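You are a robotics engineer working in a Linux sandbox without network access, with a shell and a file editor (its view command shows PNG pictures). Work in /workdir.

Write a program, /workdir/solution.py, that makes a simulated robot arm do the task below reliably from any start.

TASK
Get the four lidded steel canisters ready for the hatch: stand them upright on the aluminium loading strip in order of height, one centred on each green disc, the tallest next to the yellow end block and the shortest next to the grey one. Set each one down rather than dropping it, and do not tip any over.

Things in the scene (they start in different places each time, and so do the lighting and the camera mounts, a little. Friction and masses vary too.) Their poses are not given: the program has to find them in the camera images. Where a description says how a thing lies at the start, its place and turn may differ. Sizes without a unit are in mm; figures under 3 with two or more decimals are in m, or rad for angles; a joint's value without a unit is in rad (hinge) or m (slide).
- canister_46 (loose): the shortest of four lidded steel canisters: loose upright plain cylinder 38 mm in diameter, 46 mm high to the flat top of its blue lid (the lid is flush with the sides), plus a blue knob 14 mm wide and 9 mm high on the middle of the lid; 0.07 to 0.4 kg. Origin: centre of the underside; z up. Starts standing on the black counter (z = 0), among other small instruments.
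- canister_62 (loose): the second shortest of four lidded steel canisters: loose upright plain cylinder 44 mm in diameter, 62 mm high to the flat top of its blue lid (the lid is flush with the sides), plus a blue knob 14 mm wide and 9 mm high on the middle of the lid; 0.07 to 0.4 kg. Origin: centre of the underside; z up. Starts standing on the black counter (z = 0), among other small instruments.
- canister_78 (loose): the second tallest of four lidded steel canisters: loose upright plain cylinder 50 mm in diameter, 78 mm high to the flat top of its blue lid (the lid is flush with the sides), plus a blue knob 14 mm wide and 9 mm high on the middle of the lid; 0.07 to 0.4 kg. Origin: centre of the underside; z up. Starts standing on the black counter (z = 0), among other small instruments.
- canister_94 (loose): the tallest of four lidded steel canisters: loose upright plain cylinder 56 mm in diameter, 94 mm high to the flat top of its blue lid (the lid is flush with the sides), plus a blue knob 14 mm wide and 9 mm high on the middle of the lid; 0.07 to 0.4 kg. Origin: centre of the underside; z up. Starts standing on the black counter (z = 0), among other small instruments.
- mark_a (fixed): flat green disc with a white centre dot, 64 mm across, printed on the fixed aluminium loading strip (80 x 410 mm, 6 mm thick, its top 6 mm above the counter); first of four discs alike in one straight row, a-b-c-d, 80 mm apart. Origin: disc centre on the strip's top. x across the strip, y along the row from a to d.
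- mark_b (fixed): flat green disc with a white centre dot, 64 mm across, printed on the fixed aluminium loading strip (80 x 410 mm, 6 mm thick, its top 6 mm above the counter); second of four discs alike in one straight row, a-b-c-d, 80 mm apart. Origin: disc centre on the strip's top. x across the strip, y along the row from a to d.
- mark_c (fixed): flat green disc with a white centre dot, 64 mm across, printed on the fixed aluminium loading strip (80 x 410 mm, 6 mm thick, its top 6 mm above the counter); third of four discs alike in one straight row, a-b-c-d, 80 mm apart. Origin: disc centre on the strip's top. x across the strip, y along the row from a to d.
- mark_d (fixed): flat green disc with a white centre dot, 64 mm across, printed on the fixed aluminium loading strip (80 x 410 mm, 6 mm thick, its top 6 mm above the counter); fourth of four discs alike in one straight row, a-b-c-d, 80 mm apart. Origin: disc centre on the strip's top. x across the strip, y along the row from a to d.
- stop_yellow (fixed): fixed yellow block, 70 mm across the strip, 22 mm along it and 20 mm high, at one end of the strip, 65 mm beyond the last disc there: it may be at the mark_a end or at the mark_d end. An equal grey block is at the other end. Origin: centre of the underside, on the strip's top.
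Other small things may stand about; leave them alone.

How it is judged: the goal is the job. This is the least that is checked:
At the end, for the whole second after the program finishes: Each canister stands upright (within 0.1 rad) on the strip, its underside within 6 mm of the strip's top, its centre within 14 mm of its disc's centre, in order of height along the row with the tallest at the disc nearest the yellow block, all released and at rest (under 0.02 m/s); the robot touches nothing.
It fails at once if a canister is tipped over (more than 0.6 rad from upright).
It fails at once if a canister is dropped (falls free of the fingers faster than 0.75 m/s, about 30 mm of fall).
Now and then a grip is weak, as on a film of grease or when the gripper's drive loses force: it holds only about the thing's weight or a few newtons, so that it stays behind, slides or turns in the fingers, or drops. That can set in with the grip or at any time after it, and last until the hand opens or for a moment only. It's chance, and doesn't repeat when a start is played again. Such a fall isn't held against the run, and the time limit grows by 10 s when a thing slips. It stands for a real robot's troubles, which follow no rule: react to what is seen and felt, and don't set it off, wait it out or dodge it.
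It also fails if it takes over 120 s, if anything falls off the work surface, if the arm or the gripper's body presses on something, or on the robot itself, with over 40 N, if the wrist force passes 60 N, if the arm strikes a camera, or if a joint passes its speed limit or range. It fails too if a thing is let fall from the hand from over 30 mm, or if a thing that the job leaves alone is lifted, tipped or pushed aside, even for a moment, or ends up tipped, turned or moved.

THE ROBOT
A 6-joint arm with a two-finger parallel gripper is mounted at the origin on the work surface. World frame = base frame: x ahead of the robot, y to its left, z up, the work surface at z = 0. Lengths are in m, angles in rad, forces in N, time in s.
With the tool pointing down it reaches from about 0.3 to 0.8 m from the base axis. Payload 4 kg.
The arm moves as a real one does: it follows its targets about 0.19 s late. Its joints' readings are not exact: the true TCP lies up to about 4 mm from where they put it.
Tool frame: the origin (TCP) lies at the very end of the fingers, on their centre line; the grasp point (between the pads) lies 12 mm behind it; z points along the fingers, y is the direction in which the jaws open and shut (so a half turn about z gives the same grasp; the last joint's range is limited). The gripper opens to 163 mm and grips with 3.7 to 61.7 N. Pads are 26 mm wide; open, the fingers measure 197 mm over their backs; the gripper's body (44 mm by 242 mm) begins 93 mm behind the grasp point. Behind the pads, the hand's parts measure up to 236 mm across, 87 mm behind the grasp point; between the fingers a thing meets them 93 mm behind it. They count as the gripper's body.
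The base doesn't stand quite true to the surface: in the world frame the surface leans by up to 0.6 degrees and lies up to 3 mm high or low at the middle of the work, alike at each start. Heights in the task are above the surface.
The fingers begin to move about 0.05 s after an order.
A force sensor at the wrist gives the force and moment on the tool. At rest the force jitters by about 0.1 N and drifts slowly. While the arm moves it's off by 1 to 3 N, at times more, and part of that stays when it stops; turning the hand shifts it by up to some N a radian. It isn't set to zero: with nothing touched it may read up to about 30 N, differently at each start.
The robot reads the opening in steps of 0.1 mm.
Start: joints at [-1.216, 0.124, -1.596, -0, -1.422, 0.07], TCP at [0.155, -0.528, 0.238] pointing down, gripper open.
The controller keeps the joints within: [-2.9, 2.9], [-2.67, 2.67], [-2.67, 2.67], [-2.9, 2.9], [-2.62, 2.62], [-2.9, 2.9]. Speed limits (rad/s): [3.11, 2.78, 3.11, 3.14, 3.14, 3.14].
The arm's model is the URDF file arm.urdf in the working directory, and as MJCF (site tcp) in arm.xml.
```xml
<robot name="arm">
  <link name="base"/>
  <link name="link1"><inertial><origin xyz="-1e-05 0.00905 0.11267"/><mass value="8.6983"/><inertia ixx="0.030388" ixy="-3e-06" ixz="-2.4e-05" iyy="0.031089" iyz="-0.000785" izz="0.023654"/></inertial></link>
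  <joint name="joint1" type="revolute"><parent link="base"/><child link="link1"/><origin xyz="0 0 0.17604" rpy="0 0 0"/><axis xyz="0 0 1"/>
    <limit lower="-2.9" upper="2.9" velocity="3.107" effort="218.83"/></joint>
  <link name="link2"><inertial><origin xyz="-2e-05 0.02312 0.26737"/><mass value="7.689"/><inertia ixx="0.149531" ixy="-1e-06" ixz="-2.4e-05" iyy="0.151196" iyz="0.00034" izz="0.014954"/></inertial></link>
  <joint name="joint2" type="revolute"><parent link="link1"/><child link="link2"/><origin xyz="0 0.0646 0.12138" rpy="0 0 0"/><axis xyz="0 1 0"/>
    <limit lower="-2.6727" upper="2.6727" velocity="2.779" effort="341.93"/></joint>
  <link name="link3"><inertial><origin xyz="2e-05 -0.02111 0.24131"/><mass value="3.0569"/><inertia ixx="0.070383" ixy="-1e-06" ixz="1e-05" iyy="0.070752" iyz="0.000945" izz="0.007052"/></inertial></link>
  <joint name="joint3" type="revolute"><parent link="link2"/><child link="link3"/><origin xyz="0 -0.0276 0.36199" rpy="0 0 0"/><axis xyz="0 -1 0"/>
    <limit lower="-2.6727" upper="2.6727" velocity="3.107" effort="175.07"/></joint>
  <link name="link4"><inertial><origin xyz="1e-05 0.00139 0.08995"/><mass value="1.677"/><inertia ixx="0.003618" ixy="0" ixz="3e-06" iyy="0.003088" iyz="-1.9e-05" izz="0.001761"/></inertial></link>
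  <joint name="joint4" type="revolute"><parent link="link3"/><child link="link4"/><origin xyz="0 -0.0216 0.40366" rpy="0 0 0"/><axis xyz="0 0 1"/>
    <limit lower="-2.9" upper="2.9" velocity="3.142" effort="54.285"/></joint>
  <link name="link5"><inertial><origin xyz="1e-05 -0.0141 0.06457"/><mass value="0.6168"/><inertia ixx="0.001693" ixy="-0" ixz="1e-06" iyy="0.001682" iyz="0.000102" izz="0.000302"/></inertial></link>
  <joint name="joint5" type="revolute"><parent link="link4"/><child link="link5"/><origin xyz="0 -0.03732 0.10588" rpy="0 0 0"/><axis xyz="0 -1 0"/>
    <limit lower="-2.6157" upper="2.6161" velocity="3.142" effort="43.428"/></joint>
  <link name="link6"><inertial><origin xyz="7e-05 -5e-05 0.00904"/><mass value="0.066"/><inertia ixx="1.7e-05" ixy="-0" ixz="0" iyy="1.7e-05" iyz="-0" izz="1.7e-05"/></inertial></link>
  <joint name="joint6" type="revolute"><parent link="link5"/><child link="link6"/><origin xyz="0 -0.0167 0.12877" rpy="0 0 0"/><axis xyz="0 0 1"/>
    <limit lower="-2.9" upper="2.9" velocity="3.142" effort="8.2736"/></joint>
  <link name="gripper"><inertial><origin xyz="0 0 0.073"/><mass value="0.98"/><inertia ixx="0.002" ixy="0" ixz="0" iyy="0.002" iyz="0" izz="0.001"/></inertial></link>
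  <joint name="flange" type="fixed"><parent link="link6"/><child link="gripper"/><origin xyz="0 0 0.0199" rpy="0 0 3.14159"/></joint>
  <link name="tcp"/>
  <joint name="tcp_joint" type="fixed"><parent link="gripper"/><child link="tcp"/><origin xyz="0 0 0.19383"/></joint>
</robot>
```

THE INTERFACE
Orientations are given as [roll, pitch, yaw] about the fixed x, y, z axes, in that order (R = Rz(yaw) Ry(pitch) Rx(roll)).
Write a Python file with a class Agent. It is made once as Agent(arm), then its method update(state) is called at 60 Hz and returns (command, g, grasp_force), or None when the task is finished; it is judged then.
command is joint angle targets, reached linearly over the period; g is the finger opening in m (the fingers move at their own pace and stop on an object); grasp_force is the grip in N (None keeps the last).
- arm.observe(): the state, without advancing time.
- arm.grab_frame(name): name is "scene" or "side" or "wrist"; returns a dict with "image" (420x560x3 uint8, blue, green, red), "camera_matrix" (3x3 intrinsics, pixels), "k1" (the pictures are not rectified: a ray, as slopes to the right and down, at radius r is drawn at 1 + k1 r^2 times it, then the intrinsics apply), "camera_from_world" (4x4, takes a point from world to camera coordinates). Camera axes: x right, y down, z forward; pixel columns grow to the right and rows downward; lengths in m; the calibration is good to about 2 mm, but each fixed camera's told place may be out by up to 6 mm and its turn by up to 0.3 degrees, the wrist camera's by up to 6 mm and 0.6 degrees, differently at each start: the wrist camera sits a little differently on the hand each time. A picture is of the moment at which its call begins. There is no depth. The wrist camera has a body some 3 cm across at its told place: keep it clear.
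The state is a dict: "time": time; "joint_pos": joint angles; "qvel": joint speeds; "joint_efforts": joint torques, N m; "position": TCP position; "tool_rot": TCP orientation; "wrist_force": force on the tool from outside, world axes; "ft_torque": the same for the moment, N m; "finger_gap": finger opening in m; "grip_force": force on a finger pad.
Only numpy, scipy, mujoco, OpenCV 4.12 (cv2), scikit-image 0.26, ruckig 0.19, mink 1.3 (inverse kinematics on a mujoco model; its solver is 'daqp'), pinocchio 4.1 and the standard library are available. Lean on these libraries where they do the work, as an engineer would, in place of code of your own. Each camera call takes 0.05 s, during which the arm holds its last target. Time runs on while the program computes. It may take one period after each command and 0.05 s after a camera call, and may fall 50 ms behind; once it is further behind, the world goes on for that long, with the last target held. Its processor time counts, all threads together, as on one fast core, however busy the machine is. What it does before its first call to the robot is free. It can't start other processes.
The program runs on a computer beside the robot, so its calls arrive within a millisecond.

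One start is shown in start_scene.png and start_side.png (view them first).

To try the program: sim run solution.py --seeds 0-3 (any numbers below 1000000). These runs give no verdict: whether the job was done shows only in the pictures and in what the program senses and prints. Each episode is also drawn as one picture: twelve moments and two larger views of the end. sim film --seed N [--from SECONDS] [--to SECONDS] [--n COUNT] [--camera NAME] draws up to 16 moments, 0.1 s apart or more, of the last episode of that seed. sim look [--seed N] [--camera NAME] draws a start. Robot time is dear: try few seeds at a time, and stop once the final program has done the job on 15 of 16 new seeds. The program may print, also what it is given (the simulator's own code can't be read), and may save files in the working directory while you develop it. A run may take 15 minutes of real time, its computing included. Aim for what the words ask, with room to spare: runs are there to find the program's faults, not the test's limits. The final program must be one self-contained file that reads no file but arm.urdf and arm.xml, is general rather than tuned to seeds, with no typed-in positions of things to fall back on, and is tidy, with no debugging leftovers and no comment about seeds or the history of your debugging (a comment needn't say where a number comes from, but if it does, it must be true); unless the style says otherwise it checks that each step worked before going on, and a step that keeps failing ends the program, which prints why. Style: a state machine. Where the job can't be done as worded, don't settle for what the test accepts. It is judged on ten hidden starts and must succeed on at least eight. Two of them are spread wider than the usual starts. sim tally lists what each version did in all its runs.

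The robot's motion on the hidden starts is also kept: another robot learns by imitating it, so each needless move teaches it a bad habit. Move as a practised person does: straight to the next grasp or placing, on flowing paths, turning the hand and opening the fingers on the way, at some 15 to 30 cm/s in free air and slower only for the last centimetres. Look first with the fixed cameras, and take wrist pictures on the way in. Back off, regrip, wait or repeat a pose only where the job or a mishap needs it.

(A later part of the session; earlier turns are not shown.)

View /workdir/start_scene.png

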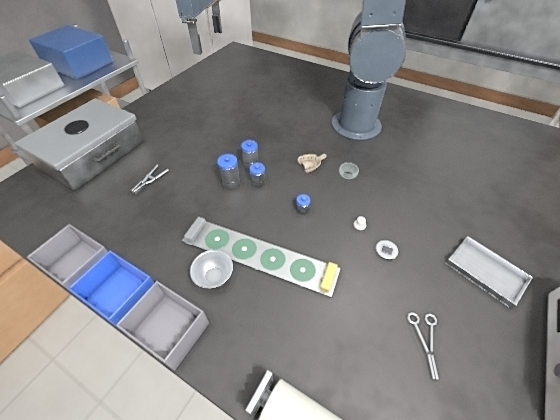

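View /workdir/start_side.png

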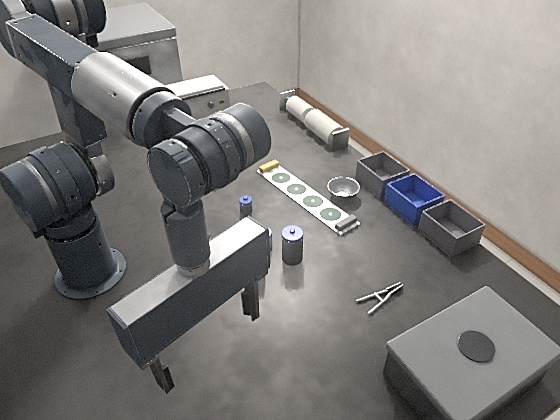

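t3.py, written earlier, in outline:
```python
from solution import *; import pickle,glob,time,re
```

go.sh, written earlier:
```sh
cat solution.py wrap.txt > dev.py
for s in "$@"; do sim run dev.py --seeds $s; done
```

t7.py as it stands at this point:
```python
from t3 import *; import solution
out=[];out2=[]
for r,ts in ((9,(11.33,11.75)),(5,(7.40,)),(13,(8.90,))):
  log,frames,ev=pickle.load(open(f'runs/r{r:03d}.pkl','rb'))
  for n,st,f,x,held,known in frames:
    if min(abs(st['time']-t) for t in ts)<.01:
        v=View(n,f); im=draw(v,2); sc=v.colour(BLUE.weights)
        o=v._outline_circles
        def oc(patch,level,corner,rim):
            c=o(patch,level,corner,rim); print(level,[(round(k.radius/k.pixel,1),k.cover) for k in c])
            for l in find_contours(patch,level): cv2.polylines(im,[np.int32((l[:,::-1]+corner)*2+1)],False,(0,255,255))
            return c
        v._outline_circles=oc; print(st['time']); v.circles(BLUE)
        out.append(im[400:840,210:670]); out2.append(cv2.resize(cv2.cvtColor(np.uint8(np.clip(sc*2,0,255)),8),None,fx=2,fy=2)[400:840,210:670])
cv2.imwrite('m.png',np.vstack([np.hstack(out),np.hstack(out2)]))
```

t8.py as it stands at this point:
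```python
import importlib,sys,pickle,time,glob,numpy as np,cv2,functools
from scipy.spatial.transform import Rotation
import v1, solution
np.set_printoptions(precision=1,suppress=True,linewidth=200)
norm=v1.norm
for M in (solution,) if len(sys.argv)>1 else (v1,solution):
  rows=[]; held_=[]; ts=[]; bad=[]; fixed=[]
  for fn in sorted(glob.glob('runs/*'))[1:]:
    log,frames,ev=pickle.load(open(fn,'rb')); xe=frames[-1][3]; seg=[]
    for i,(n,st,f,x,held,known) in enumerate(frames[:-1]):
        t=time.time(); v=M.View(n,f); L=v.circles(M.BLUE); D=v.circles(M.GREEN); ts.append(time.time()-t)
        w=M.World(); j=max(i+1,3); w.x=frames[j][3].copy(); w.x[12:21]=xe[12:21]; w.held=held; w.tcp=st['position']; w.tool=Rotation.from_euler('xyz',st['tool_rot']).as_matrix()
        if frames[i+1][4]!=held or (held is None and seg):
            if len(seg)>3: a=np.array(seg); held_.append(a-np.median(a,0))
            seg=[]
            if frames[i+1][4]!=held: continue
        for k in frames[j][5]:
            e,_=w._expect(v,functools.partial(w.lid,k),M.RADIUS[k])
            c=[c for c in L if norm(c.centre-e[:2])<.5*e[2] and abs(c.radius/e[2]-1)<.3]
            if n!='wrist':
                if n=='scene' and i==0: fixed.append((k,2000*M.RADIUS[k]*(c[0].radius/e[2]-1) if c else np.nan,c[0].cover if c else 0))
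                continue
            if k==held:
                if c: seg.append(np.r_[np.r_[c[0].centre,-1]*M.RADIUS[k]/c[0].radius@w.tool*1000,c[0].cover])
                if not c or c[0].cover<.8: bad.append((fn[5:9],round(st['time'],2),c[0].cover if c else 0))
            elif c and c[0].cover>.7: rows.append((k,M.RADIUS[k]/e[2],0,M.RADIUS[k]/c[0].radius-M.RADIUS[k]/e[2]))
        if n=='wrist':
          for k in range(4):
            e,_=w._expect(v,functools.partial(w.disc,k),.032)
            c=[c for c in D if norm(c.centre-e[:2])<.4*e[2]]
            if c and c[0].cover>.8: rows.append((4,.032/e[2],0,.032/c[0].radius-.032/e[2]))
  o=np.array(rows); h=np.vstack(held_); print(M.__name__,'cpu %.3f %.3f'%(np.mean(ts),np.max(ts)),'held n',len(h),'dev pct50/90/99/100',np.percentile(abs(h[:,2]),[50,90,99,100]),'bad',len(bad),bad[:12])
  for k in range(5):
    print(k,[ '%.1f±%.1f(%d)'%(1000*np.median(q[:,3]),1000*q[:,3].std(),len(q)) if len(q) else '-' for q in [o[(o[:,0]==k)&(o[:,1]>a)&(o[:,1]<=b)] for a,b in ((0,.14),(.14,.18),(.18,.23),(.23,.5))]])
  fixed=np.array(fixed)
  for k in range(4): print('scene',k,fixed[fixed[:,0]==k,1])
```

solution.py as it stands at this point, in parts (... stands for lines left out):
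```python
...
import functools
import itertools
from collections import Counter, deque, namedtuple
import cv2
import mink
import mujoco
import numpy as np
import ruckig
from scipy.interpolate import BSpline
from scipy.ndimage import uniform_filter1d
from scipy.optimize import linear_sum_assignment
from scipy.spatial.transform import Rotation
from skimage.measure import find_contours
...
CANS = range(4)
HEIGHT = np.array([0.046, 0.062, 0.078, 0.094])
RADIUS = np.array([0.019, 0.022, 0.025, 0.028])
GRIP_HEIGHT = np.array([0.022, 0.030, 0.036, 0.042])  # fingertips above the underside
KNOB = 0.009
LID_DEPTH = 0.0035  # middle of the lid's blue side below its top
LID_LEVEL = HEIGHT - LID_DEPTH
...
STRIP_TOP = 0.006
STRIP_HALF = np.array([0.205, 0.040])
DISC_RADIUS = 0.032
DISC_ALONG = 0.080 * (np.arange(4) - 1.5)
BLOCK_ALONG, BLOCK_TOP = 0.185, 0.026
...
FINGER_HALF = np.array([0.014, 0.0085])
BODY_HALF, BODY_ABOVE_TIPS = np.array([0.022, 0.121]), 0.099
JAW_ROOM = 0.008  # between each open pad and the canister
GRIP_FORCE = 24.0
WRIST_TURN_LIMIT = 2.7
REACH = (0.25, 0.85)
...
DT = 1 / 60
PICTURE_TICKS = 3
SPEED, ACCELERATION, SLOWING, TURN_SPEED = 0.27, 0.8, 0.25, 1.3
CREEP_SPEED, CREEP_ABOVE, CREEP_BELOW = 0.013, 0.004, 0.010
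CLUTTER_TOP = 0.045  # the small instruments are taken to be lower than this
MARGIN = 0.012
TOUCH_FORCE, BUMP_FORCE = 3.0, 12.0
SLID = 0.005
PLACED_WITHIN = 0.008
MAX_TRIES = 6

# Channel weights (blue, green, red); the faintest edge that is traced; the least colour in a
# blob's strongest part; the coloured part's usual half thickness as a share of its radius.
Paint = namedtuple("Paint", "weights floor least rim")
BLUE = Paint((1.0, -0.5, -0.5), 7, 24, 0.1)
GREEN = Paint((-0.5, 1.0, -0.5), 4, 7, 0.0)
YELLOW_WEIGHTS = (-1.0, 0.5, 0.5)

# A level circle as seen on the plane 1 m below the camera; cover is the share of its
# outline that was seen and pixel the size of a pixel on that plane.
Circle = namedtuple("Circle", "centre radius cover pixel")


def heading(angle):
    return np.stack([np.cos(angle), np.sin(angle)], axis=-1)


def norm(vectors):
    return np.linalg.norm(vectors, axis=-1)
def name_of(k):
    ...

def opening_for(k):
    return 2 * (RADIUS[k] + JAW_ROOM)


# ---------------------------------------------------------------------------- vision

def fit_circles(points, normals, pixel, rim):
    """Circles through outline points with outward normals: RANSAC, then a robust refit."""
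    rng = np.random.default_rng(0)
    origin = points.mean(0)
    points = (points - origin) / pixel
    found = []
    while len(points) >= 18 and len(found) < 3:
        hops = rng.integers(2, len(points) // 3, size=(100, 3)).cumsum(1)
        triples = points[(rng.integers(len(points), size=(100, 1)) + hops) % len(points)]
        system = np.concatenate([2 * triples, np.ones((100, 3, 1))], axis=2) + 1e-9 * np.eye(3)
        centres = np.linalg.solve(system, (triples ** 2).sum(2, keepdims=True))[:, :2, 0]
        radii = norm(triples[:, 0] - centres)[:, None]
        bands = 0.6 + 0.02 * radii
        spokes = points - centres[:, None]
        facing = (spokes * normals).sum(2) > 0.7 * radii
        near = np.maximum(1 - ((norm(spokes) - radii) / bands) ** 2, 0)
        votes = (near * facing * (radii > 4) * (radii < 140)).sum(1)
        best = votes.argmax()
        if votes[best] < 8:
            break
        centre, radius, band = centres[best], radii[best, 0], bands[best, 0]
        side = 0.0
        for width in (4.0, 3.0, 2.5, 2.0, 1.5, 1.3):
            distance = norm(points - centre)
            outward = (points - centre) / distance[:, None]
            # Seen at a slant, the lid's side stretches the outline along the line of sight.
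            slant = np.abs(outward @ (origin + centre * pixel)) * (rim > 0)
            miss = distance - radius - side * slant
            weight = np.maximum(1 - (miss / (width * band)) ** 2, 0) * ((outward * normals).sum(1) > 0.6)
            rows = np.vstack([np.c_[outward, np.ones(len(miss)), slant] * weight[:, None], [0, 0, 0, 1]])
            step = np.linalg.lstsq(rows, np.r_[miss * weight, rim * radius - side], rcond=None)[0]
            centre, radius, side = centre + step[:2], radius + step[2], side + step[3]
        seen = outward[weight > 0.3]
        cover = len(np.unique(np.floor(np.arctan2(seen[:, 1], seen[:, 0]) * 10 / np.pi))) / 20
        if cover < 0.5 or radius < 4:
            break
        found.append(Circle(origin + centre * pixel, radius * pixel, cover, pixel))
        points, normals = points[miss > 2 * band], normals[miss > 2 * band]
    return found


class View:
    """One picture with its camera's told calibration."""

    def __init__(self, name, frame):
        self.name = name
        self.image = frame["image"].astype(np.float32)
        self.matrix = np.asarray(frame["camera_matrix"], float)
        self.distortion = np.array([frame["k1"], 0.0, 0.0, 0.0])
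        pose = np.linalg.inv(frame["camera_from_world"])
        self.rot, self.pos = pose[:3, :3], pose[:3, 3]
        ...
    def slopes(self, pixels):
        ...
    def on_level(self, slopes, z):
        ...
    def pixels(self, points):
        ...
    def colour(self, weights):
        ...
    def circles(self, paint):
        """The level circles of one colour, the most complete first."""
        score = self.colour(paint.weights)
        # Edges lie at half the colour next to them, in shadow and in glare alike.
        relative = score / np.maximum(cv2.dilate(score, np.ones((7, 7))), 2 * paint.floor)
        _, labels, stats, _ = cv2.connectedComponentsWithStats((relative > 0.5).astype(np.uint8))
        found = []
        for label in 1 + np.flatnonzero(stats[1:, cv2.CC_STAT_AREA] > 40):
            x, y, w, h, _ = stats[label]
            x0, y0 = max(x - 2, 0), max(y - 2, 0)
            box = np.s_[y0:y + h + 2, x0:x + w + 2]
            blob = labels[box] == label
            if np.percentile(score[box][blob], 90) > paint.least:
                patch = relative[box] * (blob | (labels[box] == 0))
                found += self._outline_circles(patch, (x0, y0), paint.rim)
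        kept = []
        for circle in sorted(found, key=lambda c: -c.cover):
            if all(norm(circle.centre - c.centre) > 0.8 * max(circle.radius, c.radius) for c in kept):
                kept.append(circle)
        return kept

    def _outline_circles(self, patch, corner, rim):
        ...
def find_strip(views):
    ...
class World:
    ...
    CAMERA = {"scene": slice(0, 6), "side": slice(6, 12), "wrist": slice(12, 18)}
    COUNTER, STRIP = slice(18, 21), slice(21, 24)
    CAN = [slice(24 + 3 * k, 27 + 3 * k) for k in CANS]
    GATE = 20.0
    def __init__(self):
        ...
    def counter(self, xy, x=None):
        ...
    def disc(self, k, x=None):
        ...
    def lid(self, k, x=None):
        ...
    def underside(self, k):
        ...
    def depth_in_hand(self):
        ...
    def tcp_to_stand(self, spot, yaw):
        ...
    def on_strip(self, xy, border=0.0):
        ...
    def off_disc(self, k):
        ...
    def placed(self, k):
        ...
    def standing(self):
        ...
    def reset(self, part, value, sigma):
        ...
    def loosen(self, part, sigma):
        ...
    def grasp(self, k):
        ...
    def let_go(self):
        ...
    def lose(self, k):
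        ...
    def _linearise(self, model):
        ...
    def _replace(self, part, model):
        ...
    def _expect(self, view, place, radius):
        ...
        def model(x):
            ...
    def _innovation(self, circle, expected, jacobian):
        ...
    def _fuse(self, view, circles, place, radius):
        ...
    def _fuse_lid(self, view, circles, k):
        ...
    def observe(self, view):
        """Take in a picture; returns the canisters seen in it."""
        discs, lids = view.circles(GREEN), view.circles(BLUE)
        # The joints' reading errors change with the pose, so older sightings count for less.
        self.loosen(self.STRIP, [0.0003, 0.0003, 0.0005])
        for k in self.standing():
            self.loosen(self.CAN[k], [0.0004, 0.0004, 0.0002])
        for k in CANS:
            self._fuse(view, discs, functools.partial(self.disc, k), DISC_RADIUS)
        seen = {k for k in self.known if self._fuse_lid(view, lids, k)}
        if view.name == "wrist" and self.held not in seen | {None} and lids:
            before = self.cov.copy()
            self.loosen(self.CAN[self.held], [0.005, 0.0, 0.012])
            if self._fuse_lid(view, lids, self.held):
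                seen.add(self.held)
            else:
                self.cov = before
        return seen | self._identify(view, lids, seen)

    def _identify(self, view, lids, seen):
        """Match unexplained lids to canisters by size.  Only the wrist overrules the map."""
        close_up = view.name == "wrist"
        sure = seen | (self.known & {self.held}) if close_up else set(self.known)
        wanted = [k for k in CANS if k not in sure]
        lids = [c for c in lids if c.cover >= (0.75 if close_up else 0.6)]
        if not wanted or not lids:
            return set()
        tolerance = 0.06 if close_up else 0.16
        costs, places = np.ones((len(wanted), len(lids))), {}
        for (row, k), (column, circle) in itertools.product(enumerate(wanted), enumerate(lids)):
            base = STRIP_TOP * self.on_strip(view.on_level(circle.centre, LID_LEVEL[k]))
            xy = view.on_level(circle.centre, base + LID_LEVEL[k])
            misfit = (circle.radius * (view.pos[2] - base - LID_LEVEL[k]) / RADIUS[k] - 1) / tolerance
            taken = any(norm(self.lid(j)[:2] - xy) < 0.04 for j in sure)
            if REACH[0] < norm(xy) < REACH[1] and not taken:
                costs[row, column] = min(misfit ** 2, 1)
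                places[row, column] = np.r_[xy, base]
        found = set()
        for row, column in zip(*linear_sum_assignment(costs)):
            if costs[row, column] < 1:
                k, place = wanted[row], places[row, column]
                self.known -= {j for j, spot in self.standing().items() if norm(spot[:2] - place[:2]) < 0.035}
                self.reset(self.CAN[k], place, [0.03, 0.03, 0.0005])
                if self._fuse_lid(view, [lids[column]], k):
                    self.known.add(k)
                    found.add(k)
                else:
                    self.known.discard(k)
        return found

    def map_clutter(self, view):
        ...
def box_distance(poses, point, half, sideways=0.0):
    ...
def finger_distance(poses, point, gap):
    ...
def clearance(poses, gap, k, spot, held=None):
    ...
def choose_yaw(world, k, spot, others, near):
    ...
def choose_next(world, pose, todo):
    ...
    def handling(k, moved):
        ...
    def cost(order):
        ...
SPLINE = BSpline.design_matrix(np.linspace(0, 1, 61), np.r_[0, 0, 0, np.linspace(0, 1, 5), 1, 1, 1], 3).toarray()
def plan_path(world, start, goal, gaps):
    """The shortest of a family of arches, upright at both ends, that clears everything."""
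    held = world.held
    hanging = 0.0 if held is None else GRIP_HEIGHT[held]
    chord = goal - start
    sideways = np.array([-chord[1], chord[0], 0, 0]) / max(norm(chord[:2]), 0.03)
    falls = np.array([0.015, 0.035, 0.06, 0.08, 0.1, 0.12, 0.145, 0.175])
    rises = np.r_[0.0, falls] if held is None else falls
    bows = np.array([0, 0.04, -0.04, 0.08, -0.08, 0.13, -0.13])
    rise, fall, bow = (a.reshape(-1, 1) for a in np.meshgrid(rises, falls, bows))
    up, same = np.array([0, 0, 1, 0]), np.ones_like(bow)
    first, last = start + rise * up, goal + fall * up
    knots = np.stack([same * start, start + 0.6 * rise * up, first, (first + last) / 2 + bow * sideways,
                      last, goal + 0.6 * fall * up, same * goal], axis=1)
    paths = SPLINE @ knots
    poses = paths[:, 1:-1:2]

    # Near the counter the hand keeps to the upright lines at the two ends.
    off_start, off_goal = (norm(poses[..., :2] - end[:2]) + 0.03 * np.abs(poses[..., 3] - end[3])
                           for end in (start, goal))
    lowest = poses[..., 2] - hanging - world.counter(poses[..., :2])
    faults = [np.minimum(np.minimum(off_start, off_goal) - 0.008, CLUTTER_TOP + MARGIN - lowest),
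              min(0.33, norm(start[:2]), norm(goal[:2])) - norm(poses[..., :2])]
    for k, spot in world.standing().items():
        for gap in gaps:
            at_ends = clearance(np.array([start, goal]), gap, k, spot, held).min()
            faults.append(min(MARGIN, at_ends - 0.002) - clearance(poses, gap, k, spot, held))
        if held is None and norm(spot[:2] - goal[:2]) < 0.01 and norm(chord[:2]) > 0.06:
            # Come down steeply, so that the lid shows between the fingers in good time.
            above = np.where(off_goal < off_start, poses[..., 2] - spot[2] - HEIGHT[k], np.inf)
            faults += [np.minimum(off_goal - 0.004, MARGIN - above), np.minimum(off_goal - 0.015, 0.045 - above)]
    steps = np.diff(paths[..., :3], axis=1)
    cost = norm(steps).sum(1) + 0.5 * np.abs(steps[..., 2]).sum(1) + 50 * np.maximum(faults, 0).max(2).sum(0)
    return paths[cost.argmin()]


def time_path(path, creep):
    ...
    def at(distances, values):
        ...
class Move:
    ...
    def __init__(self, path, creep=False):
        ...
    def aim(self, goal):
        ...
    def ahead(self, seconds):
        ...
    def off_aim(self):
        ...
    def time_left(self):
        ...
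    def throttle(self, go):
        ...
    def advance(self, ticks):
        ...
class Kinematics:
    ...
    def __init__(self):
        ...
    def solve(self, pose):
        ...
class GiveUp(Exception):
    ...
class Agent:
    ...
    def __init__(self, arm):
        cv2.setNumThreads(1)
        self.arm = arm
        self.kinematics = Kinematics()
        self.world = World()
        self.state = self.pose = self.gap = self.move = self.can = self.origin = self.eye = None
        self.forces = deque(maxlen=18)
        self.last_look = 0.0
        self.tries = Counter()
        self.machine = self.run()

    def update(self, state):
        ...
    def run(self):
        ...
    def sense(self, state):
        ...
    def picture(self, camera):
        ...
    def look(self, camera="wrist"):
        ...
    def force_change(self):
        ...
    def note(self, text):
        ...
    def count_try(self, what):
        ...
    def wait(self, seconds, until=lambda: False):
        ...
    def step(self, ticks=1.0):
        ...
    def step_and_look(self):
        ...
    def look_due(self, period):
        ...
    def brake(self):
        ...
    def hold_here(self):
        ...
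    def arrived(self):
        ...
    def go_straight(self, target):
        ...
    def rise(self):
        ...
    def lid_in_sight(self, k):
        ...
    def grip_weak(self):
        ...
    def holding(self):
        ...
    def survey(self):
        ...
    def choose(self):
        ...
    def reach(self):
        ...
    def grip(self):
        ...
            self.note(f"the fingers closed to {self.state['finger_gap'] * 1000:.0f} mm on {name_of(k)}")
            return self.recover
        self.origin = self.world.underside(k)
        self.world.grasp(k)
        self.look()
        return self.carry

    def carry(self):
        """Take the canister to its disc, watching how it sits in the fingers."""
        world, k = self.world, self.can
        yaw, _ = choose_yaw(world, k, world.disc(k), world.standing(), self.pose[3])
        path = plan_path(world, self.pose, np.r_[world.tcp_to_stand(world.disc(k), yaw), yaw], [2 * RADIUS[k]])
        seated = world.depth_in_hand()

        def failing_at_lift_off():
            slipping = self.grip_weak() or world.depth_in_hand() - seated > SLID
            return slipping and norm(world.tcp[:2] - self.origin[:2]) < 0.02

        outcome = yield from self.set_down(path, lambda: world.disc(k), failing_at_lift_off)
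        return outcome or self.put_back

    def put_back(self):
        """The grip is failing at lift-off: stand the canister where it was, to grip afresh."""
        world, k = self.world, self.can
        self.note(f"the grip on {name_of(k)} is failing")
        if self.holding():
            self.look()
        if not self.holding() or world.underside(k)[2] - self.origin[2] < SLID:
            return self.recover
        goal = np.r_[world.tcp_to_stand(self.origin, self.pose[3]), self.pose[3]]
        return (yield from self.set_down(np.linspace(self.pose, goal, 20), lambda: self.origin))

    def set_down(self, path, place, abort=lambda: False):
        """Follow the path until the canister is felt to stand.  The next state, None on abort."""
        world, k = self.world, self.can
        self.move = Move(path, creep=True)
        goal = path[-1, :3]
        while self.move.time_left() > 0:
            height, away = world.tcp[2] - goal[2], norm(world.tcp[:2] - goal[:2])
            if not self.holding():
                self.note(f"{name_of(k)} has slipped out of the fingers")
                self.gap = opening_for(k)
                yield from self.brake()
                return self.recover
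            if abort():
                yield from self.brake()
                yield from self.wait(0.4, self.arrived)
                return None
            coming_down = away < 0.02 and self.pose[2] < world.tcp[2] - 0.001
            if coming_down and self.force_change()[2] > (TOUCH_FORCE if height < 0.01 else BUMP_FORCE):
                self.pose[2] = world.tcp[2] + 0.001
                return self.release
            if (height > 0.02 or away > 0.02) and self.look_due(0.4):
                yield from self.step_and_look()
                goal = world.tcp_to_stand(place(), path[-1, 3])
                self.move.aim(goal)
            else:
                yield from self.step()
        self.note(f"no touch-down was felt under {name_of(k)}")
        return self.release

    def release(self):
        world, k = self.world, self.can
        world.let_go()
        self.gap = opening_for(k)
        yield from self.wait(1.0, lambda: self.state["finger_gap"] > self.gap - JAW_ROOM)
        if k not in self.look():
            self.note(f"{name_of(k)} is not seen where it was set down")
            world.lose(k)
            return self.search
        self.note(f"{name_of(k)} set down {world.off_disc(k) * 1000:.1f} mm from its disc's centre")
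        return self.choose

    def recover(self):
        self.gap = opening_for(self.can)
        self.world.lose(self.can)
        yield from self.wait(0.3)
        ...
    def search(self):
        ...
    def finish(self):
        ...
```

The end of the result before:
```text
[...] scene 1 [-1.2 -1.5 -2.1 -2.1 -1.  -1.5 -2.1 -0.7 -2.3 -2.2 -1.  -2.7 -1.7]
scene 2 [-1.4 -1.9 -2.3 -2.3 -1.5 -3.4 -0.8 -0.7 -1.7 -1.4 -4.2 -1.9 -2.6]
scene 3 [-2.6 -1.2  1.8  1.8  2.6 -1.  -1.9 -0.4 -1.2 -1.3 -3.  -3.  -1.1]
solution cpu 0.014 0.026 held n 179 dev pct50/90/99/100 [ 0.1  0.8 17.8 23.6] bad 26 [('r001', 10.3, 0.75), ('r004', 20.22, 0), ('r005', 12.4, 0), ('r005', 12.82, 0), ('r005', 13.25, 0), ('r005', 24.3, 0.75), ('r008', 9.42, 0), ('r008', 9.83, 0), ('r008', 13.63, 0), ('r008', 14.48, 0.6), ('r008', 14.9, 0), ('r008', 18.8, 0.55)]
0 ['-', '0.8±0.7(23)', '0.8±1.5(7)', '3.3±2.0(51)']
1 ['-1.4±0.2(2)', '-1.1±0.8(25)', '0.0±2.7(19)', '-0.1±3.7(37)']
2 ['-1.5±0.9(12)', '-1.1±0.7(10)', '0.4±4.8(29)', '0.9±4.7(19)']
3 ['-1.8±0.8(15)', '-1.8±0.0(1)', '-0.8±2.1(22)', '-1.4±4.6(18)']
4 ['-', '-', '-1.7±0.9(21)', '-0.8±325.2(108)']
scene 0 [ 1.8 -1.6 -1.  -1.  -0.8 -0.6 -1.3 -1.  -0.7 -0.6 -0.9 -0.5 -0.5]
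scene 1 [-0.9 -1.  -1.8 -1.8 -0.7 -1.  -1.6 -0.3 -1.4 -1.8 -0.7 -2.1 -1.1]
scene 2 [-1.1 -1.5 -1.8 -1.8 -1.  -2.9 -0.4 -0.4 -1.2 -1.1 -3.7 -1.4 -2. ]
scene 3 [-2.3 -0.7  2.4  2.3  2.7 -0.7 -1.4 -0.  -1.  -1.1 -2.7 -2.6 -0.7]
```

```bash
cd /workdir; cat > t7.py <<'E'
from t3 import *; import solution
out=[];out2=[]
for r,ts in ((4,(20.22,)),(5,(12.4,)),(8,(9.42,13.63,14.48,18.8))):
  log,frames,ev=pickle.load(open(f'runs/r{r:03d}.pkl','rb'))
  for n,st,f,x,held,known in frames:
    if min(abs(st['time']-t) for t in ts)<.01:
        v=View(n,f); im=draw(v,1); sc=v.colour(BLUE.weights)
        o=v._outline_circles
        def oc(patch,corner,rim):
            c=o(patch,corner,rim); print([(round(k.radius/k.pixel,1),k.cover) for k in c],patch.shape)
            for l in find_contours(patch,.5): cv2.polylines(im,[np.int32((l[:,::-1]+corner)+.5)],False,(0,255,255))
            return c
        v._outline_circles=oc; print(st['time']); v.circles(BLUE)
        out.append(im)
cv2.imwrite('m.png',np.vstack([np.hstack(out[:3]),np.hstack(out[3:6])]))
E
python t7.py
```

View /workdir/m.png

```text
20.2167
[(np.float64(44.1), 0.55)] (83, 96)
[] (174, 164)
[] (156, 133)
[] (73, 31)
12.4
[(np.float64(63.8), 1.0)] (133, 133)
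[] (280, 267)
[] (126, 60)
[] (26, 22)
9.4167
[(np.float64(92.4), 0.55)] (420, 322)
[] (81, 29)
[] (77, 129)
13.6333
[(np.float64(88.5), 0.55)] (185, 343)
[] (24, 20)
14.4833
[(np.float64(87.6), 0.6)] (420, 355)
[] (96, 105)
[] (36, 24)
18.8
[(np.float64(91.6), 0.55)] (182, 362)
```

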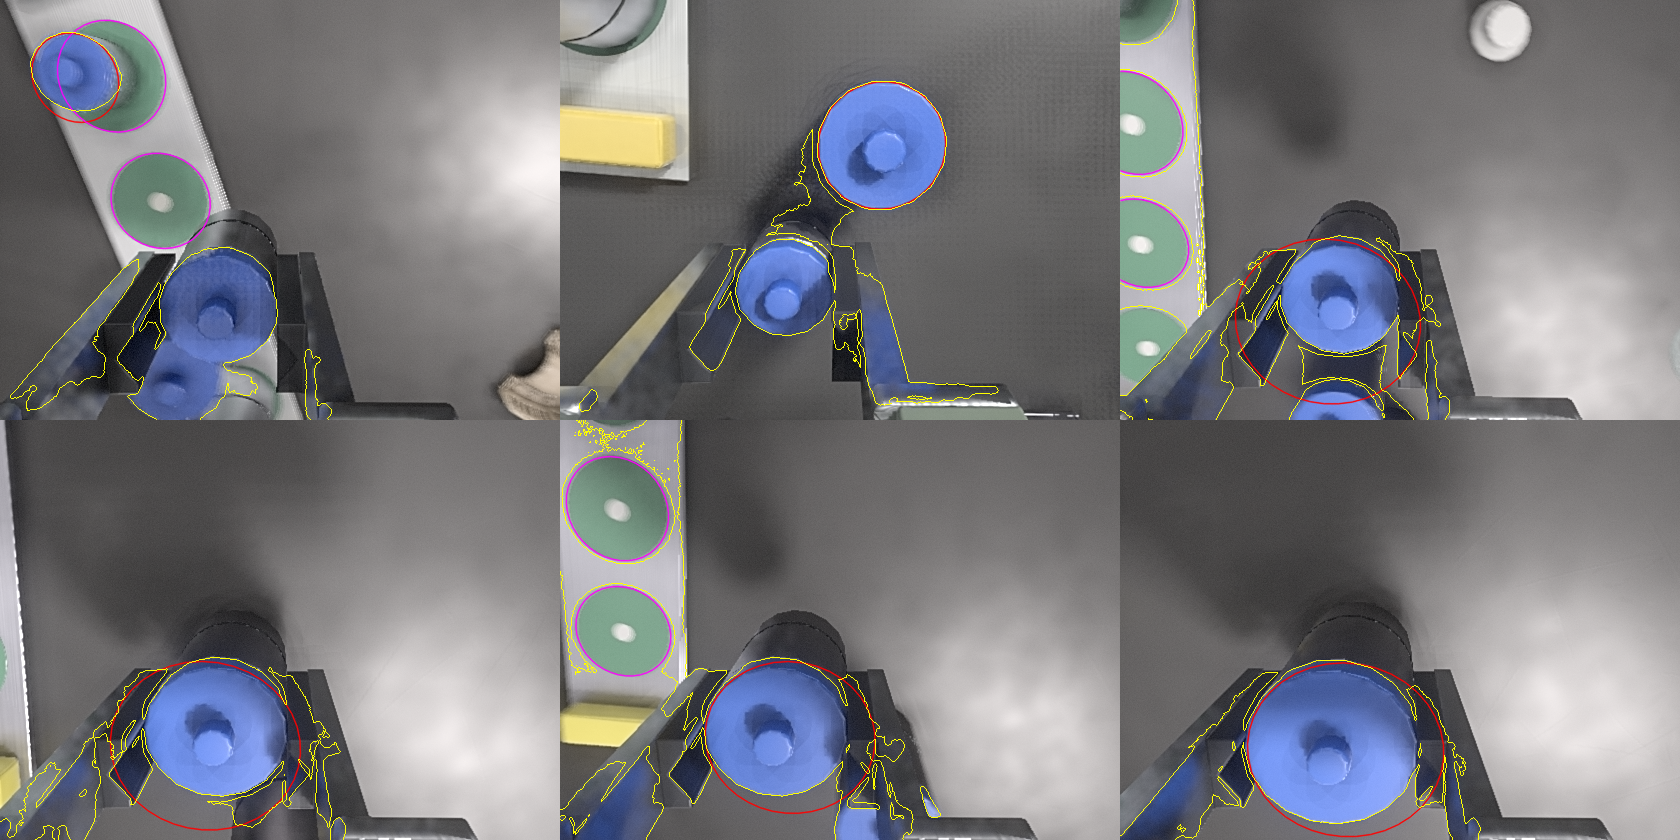

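```bash
cd /workdir; python - <<'E'
s=open('solution.py').read()
def rep(a,b):
    global s
    assert s.count(a)==1,(s.count(a),a)
    s=s.replace(a,b)
a=s.index("def fit_circles"); b=s.index("class View")
s=s[:a]+'''def fit_circles(points, normals, pixel, rim):
    """Circles through outline points with outward normals: RANSAC, then a robust refit.

    Seen at a slant, a lid's side stretches its outline along the line of sight.
    """
    rng = np.random.default_rng(0)
    origin = points.mean(0)
    points = (points - origin) / pixel
    stretch = np.eye(2) + rim * np.outer(origin, origin) / max(norm(origin), 1e-6)
    found = []
    while len(points) >= 18 and len(found) < 3:
        squashed = points @ np.linalg.inv(stretch)
        hops = rng.integers(2, len(points) // 3, size=(120, 3)).cumsum(1)
        triples = squashed[(rng.integers(len(points), size=(120, 1)) + hops) % len(points)]
        system = np.concatenate([2 * triples, np.ones((120, 3, 1))], axis=2) + 1e-9 * np.eye(3)
        centres = np.linalg.solve(system, (triples ** 2).sum(2, keepdims=True))[:, :2, 0]
        radii = norm(triples[:, 0] - centres)[:, None]
        bands = 0.6 + 0.02 * radii
        spokes = squashed - centres[:, None]
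        facing = (spokes * normals).sum(2) > 0.8 * radii
        near = np.maximum(1 - ((norm(spokes) - radii) / bands) ** 2, 0)
        votes = (near * facing * (radii > 4) * (radii < 140)).sum(1)
        best = votes.argmax()
        if votes[best] < 8:
            break
        centre, radius, band = centres[best] @ stretch, radii[best, 0], bands[best, 0]
        side = rim * radius
        for width in (3.0, 2.5, 2.0, 1.5, 1.3):
            distance = norm(points - centre)
            outward = (points - centre) / distance[:, None]
            slant = np.abs(outward @ (origin + centre * pixel)) * (rim > 0)
            miss = distance - radius - side * slant
            weight = np.maximum(1 - (miss / (width * band)) ** 2, 0) * ((outward * normals).sum(1) > 0.7)
            rows = np.vstack([np.c_[outward, np.ones(len(miss)), slant] * weight[:, None], [0, 0, 0, 1]])
            step = np.linalg.lstsq(rows, np.r_[miss * weight, rim * radius - side], rcond=None)[0]
            centre, radius, side = centre + step[:2], radius + step[2], side + step[3]
        seen = outward[weight > 0.3]
        cover = len(np.unique(np.floor(np.arctan2(seen[:, 1], seen[:, 0]) * 10 / np.pi))) / 20
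        if cover < 0.5 or radius < 4:
            break
        found.append(Circle(origin + centre * pixel, radius * pixel, cover, pixel))
        points, normals = points[miss > 2 * band], normals[miss > 2 * band]
    return found


'''+s[b:]
rep('''        relative = score / np.maximum(cv2.dilate(score, np.ones((7, 7))), 2 * paint.floor)
        _, labels, stats, _ = cv2.connectedComponentsWithStats((relative > 0.5).astype(np.uint8))
''','''        crest = np.maximum(cv2.dilate(score, np.ones((7, 7))), 2 * paint.floor)
        _, labels, stats, _ = cv2.connectedComponentsWithStats((score > crest / 2).astype(np.uint8))
''')
rep('''            if np.percentile(score[box][blob], 90) > paint.least:
                patch = relative[box] * (blob | (labels[box] == 0))
''','''            peak = score[box][blob].max()
            if peak > paint.least:
                # Reflections in the steel are much fainter than the paint itself.
                patch = score[box] / np.maximum(crest[box], peak / 2) * (blob | (labels[box] == 0))
''')
rep("7, 24, 0.1)","7, 27, 0.11)")
rep("4, 7, 0.0)","4, 8, 0.0)")
open('solution.py','w').write(s)
E
sed -i 's/if norm(c.centre-e\[:2\])<.4\*e\[2\]\]/if norm(c.centre-e[:2])<.4*e[2] and abs(c.radius\/e[2]-1)<.3]/' t8.py; python t8.py 1; python t7.py >/dev/null;  cp m.png m0.png; python t3.py | grep -v '{' | sed -n '1~2p'
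```

View /workdir/m0.png

View /workdir/m.png

```text
solution cpu 0.016 0.031 held n 211 dev pct50/90/99/100 [0.2 0.7 1.9 3.3] bad 0 []
0 ['-', '0.6±0.8(23)', '1.0±1.9(7)', '3.6±2.0(51)']
1 ['-1.3±0.2(2)', '-1.3±1.0(25)', '0.4±1.9(18)', '0.1±3.7(37)']
2 ['-1.2±1.0(12)', '-0.9±0.8(10)', '0.6±3.3(33)', '1.3±2.2(18)']
3 ['-1.6±0.7(15)', '-1.6±0.0(1)', '-0.6±1.7(22)', '-0.8±1.3(18)']
4 ['-', '-', '-1.6±0.9(21)', '-1.0±2.2(108)']
scene 0 [ 1.5 -1.7 -1.1 -1.1 -0.8 -0.7 -1.3 -1.  -0.8 -0.7 -1.  -0.5 -0.5]
scene 1 [-1.  -1.1 -1.8 -1.8 -0.8 -1.1 -1.7 -0.3 -1.5 -1.9 -0.8 -2.1 -1.1]
scene 2 [-1.2 -1.5 -1.9 -1.9 -1.1 -3.  -0.5 -0.5 -1.3 -1.1 -3.8 -1.4 -2. ]
scene 3 [-2.4 -0.8  2.1  2.   2.6 -0.8 -1.5 -0.1 -1.1 -1.1 -2.7 -2.7 -0.8]
    [[1.0], [-1.5], [-1.7], [-3.2]]
    [[-1.4], [-1.1], [-0.7], [-1.0]]
    [[-1.3], [-0.1], [-2.7], [-0.7]]
    [[-1.6], [-2.2], [-3.3], [-1.0]]
    [[-1.3], [-0.3], [-2.1], [-0.5]]
    [[-1.4], [-2.8], [-1.0], [-0.5]]
    [[-0.2], [-0.3], [-2.4], [-4.1]]
    [[-0.7], [-0.6], [-1.5], [-0.5]]
```

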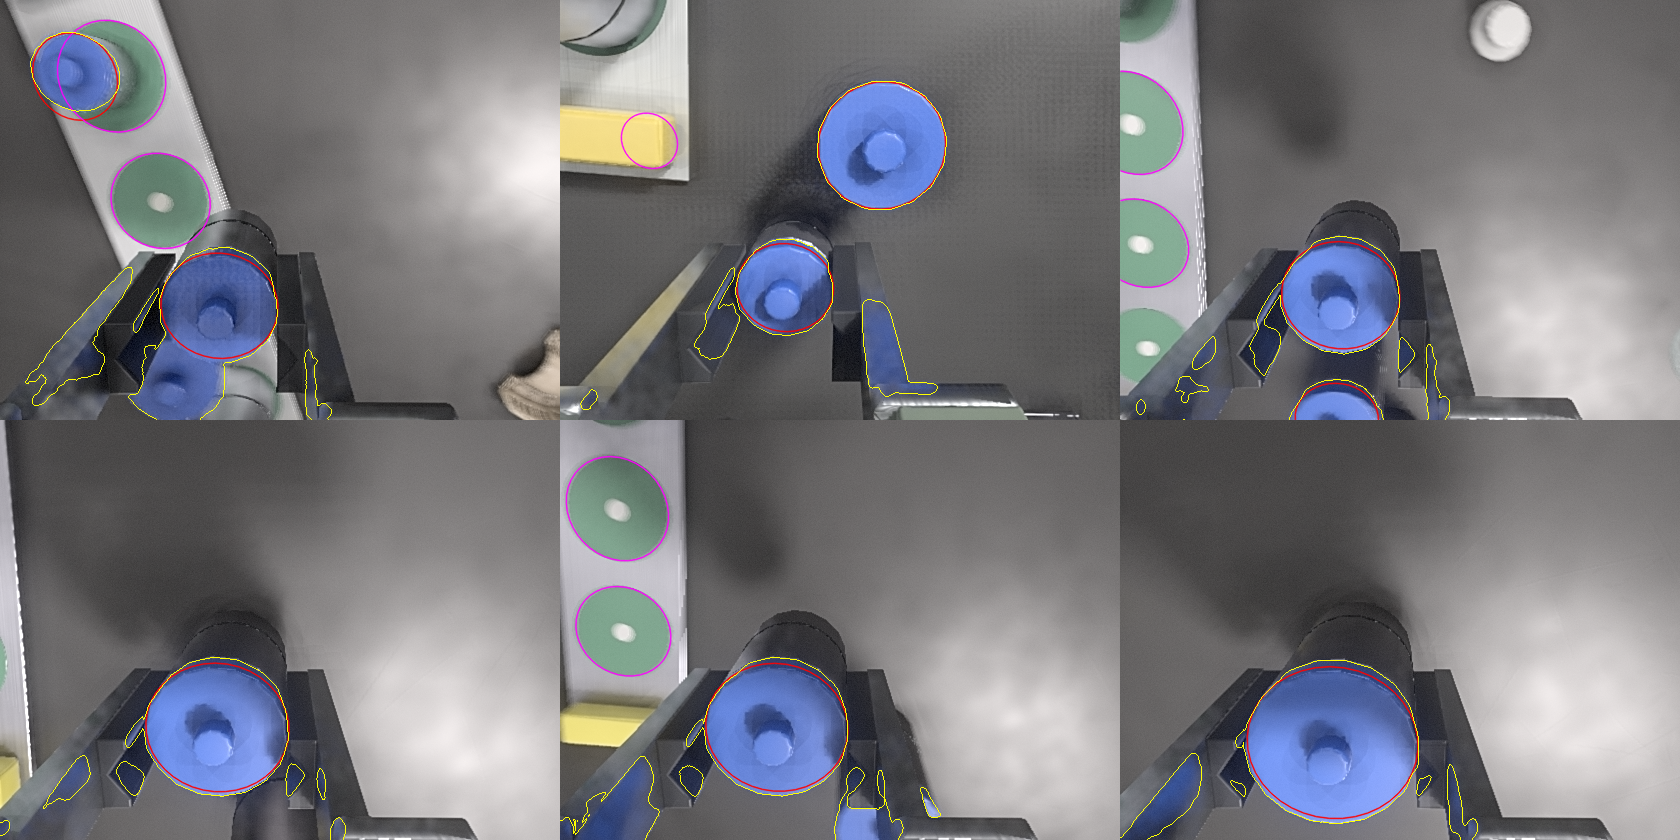

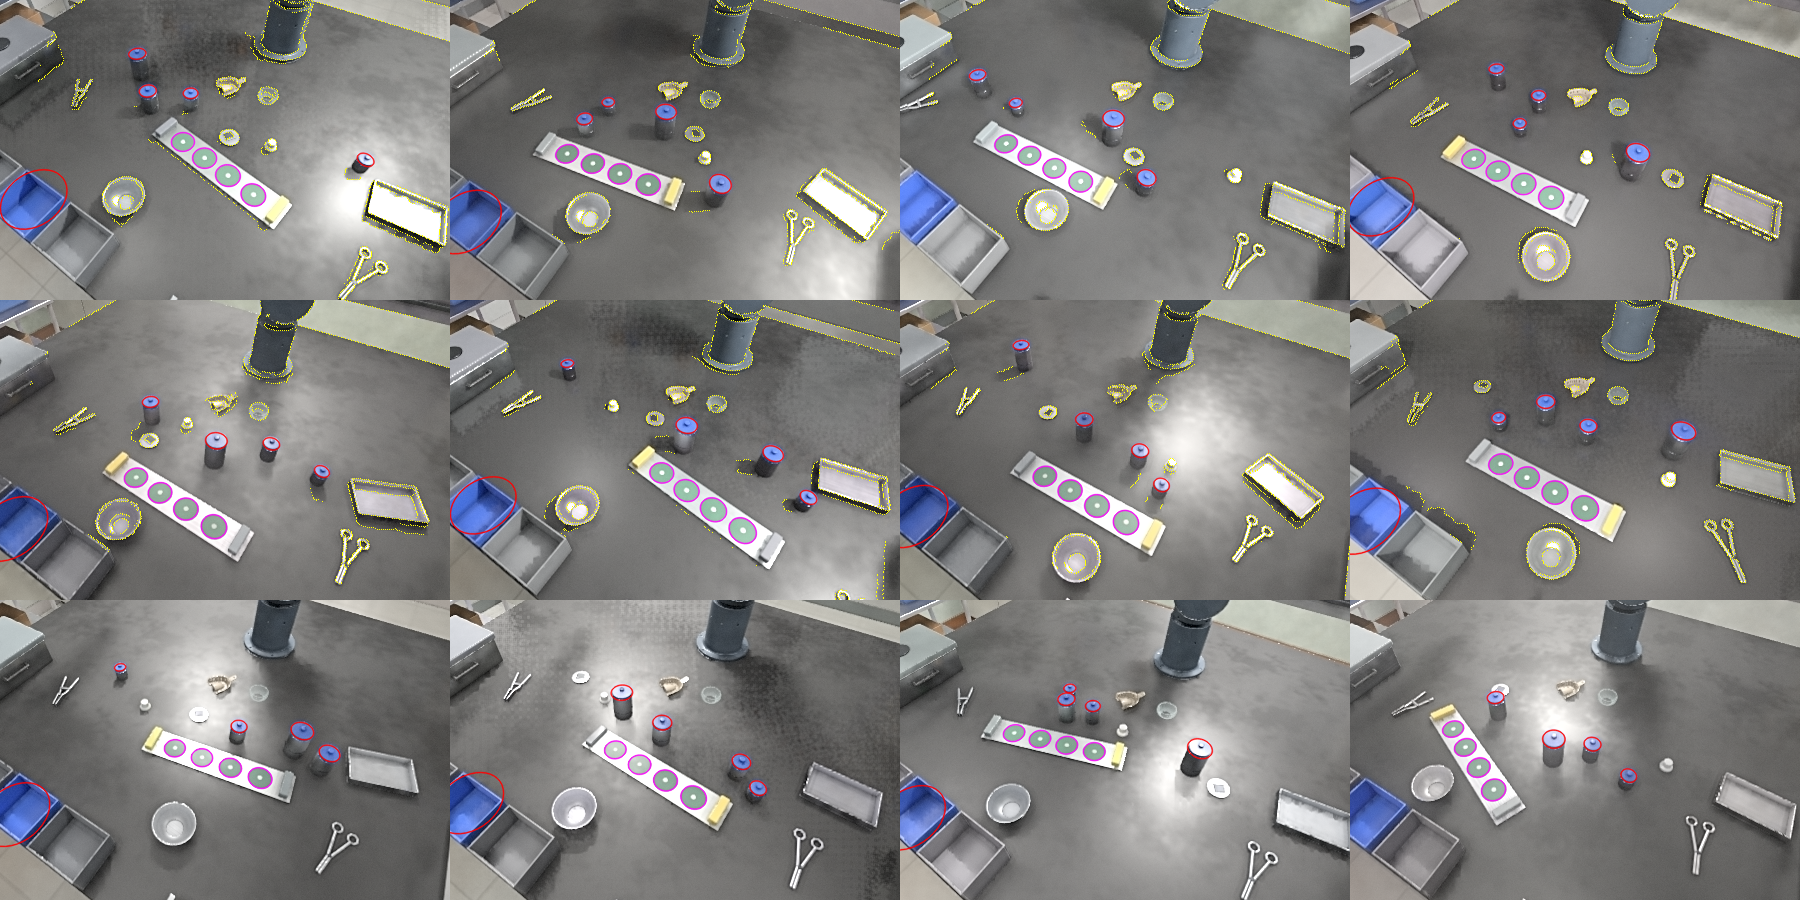

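```bash
cd /workdir; python - <<'E'
s=open('solution.py').read()
def rep(a,b):
    global s
    assert s.count(a)==1,(s.count(a),a)
    s=s.replace(a,b)
rep("7, 27, 0.11)","7, 27, 0.12)")
rep("for width in (3.0, 2.5, 2.0, 1.5, 1.3)","for width in (5.0, 4.0, 3.0, 2.0, 1.5, 1.3)")
rep('''        if view.name == "wrist" and self.held not in seen | {None} and lids:
            before = self.cov.copy()
            self.loosen(self.CAN[self.held], [0.005, 0.0, 0.012])
            if self._fuse_lid(view, lids, self.held):
''','''        if view.name == "wrist" and self.held not in seen | {None}:
            # It may have slid in the fingers; only a clear sight of the lid is believed.
            before = self.cov.copy()
            self.loosen(self.CAN[self.held], [0.005, 0.0, 0.012])
            if self._fuse_lid(view, [c for c in lids if c.cover >= CLEAR_COVER], self.held):
''')
rep("c.cover >= (0.75 if close_up else 0.6)","c.cover >= (CLEAR_COVER if close_up else 0.6)")
rep('''Circle = namedtuple("Circle", "centre radius cover pixel")
''','''Circle = namedtuple("Circle", "centre radius cover pixel")
CLEAR_COVER = 0.75
''')
rep('''    chord = goal - start
''','''    chord = goal - start
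    if held is None and norm(chord[:2]) < JAW_ROOM / 2:
        return np.linspace(start, goal, 20)
''')
a=s.index("    def carry(self):"); b=s.index("    def release(self):")
s=s[:a]+'''    def carry(self):
        """Take the canister to its disc, watching how it sits in the fingers."""
        world, k = self.world, self.can
        self.place = functools.partial(world.disc, k)
        yaw, _ = choose_yaw(world, k, self.place(), world.standing(), self.pose[3])
        path = plan_path(world, self.pose, np.r_[world.tcp_to_stand(self.place(), yaw), yaw], [2 * RADIUS[k]])
        seated = world.depth_in_hand()

        def failing_at_lift_off():
            slipping = self.grip_weak() or world.depth_in_hand() - seated > SLID
            return slipping and norm(world.tcp[:2] - self.origin[:2]) < 0.02 < norm(world.tcp - path[-1, :3])

        return (yield from self.set_down(path, failing_at_lift_off))

    def put_back(self):
        """The grip is failing at lift-off: stand the canister where it was, to grip afresh."""
        self.note(f"the grip on {name_of(self.can)} is failing")
        self.place = lambda: self.origin
        yield from self.brake()
        yield from self.wait(0.4, self.arrived)
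        return self.lower

    def lower(self):
        """No touch has been felt: see whether the canister still hangs, and if so go on down."""
        world, k = self.world, self.can
        if not self.holding():
            return self.recover
        self.look()
        if world.underside(k)[2] - self.place()[2] < 0.003:
            return self.release
        self.count_try(f"set {name_of(k)} down")
        goal = np.r_[world.tcp_to_stand(self.place(), self.pose[3]), self.pose[3]]
        return (yield from self.set_down(np.linspace(self.pose, goal, 20)))

    def set_down(self, path, failing=lambda: False):
        """Follow the path until the canister is felt to stand; returns the next state."""
        world, k = self.world, self.can
        self.move = Move(path, creep=True)
        goal = path[-1, :3]
        while self.move.time_left() > 0:
            height, away = world.tcp[2] - goal[2], norm(world.tcp[:2] - goal[:2])
            if not self.holding():
                self.note(f"{name_of(k)} has slipped out of the fingers")
                self.gap = opening_for(k)
                yield from self.brake()
                return self.recover
            if failing():
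                return self.put_back
            if away < 0.02 and self.pose[2] < world.tcp[2] - 0.001:
                if self.force_change()[2] > (TOUCH_FORCE if height < 0.01 else BUMP_FORCE):
                    self.pose[2] = world.tcp[2] + 0.001
                    return self.release
                if self.grip_weak() and height < -0.002:  # too weak to pass the touch on
                    self.hold_here()
                    break
            if (height > 0.02 or away > 0.02) and self.look_due(0.4):
                yield from self.step_and_look()
                goal = world.tcp_to_stand(self.place(), path[-1, 3])
                self.move.aim(goal)
            else:
                yield from self.step()
        self.note(f"no touch-down was felt under {name_of(k)}")
        return self.lower

'''+s[b:]
rep("        self.state = self.pose = self.gap = self.move = self.can = self.origin = self.eye = None\n",
'''        self.state = None
        self.pose = self.gap = self.move = None  # what is being ordered
        self.eye = None  # the wrist camera's place in the tool frame
        self.can = None  # the canister being dealt with
        self.origin = None  # where it was picked up
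        self.place = None  # gives where it is to be set down
''')
rep('''        self.note(f"{name_of(k)} set down {world.off_disc(k) * 1000:.1f} mm from its disc's centre")
''','''        where = f"{world.off_disc(k) * 1000:.1f} mm from its disc's centre"
        self.note(f"{name_of(k)} stands {where}" + ("" if world.placed(k) else " and needs another try"))
''')
open('solution.py','w').write(s)
E
python t8.py 1; bash go.sh 101 106 107 108 109 110 | grep -v "^1 run\|drawn"
```

```text
solution cpu 0.014 0.027 held n 211 dev pct50/90/99/100 [0.2 0.7 1.8 3.3] bad 0 []
0 ['-', '0.8±0.8(23)', '1.6±2.5(9)', '3.9±2.2(52)']
1 ['-1.2±0.2(2)', '-1.1±0.9(25)', '0.6±1.9(18)', '0.4±3.9(38)']
2 ['-1.1±1.0(12)', '-0.8±0.8(10)', '0.8±3.4(33)', '1.7±2.4(18)']
3 ['-1.5±0.7(15)', '-1.5±0.0(1)', '-0.5±1.7(23)', '-0.5±1.3(18)']
4 ['-', '-', '-1.6±0.9(21)', '-1.0±2.2(108)']
scene 0 [ 1.5 -1.7 -1.1 -1.1 -0.8 -0.7 -1.4 -1.1 -0.8 -0.7 -1.  -0.6 -0.6]
scene 1 [-1.  -1.1 -1.9 -1.9 -0.8 -1.1 -1.7 -0.4 -1.6 -1.9 -0.8 -2.2 -1.2]
scene 2 [-1.2 -1.6 -1.9 -1.9 -1.1 -3.1 -0.5 -0.5 -1.3 -1.2 -3.8 -1.5 -2.1]
scene 3 [-2.5 -0.9  2.   2.   2.6 -0.8 -1.6 -0.1 -1.1 -1.2 -2.8 -2.7 -0.8]
seed 101: ran (26.05 s)
  peaks (forces smoothed over 0.04 s; joint_speed as a share of its limit): {'wrist_N': 15.08, 'joint_speed': 0.37}
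  printed:
      6.4 s  canister_78 stands 0.1 mm from its disc's centre
     13.0 s  canister_94 stands 0.5 mm from its disc's centre
     18.6 s  canister_46 stands 0.4 mm from its disc's centre
     23.6 s  canister_62 stands 0.7 mm from its disc's centre
     24.7 s  done: all four stand within 1.4 mm of their discs' centres
    /workdir/runs/r014.pkl [-0.9 -3.4 -1.8  1.  -3.  -1.2 -1.2  6.2  3.2]
seed 106: ran (26.58 s, 0.05 s of it while the program computed)
  peaks (forces smoothed over 0.04 s; joint_speed as a share of its limit): {'wrist_N': 13.64, 'joint_speed': 0.25}
  printed:
      6.3 s  canister_78 stands 2.4 mm from its disc's centre
     12.1 s  canister_46 stands 1.2 mm from its disc's centre
     17.8 s  canister_94 stands 2.6 mm from its disc's centre
     24.1 s  canister_62 stands 2.4 mm from its disc's centre
     25.2 s  done: all four stand within 2.7 mm of their discs' centres
    /workdir/runs/r015.pkl [-3.4  0.7  0.3  4.9  6.2 -7.2 -0.3  0.2 -3. ]
seed 107: ran (27.97 s, 0.07 s of it while the program computed)
  peaks (forces smoothed over 0.04 s; joint_speed as a share of its limit): {'wrist_N': 17.9, 'joint_speed': 0.37}
  printed:
      5.6 s  canister_94 stands 1.0 mm from its disc's centre
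     11.3 s  canister_46 stands 0.2 mm from its disc's centre
     14.8 s  the grip on canister_62 is failing
     16.2 s  canister_62 stands 442.6 mm from its disc's centre and needs another try
     20.4 s  canister_62 stands 0.4 mm from its disc's centre
     25.4 s  canister_78 stands 0.3 mm from its disc's centre
     26.6 s  done: all four stand within 1.6 mm of their discs' centres
    /workdir/runs/r016.pkl [-2.7 -0.9 -3.4 -4.4  2.9  1.1 -3.1  7.1 -0.8]
seed 108: ran (29.2 s, 0.07 s of it while the program computed)
  peaks (forces smoothed over 0.04 s; joint_speed as a share of its limit): {'wrist_N': 15.48, 'joint_speed': 0.21}
  printed:
      3.5 s  the grip on canister_94 is failing
      8.8 s  canister_94 stands 0.2 mm from its disc's centre
     14.8 s  canister_78 stands 0.3 mm from its disc's centre
     20.1 s  canister_62 stands 0.3 mm from its disc's centre
     26.6 s  canister_46 stands 0.7 mm from its disc's centre
     27.8 s  done: all four stand within 1.0 mm of their discs' centres
    /workdir/runs/r017.pkl [ -0.9  -1.6  -6.   -0.5   0.7 -10.7  -1.3   7.6   0.4]
seed 109: ran (26.77 s, 0.05 s of it while the program computed)
  peaks (forces smoothed over 0.04 s; joint_speed as a share of its limit): {'wrist_N': 17.52, 'joint_speed': 0.25}
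  printed:
      6.1 s  canister_62 stands 0.4 mm from its disc's centre
     12.3 s  canister_94 stands 0.2 mm from its disc's centre
     17.1 s  canister_78 stands 0.5 mm from its disc's centre
     24.2 s  canister_46 stands 1.2 mm from its disc's centre
     25.4 s  done: all four stand within 1.8 mm of their discs' centres
    /workdir/runs/r018.pkl [ -5.9   3.9  -0.7  -2.9  -4.  -12.1  -1.9  10.6   0.3]
seed 110: ran (25.33 s, 0.05 s of it while the program computed)
  peaks (forces smoothed over 0.04 s; joint_speed as a share of its limit): {'wrist_N': 17.45, 'joint_speed': 0.24}
  printed:
      6.0 s  canister_78 stands 0.2 mm from its disc's centre
     12.5 s  canister_94 stands 0.3 mm from its disc's centre
     18.1 s  canister_46 stands 0.9 mm from its disc's centre
     22.8 s  canister_62 stands 0.4 mm from its disc's centre
     23.9 s  done: all four stand within 1.6 mm of their discs' centres
    /workdir/runs/r019.pkl [-1.5 -4.5 -0.1 -3.1  0.9 -6.8 -1.4  6.7  0.9]
```

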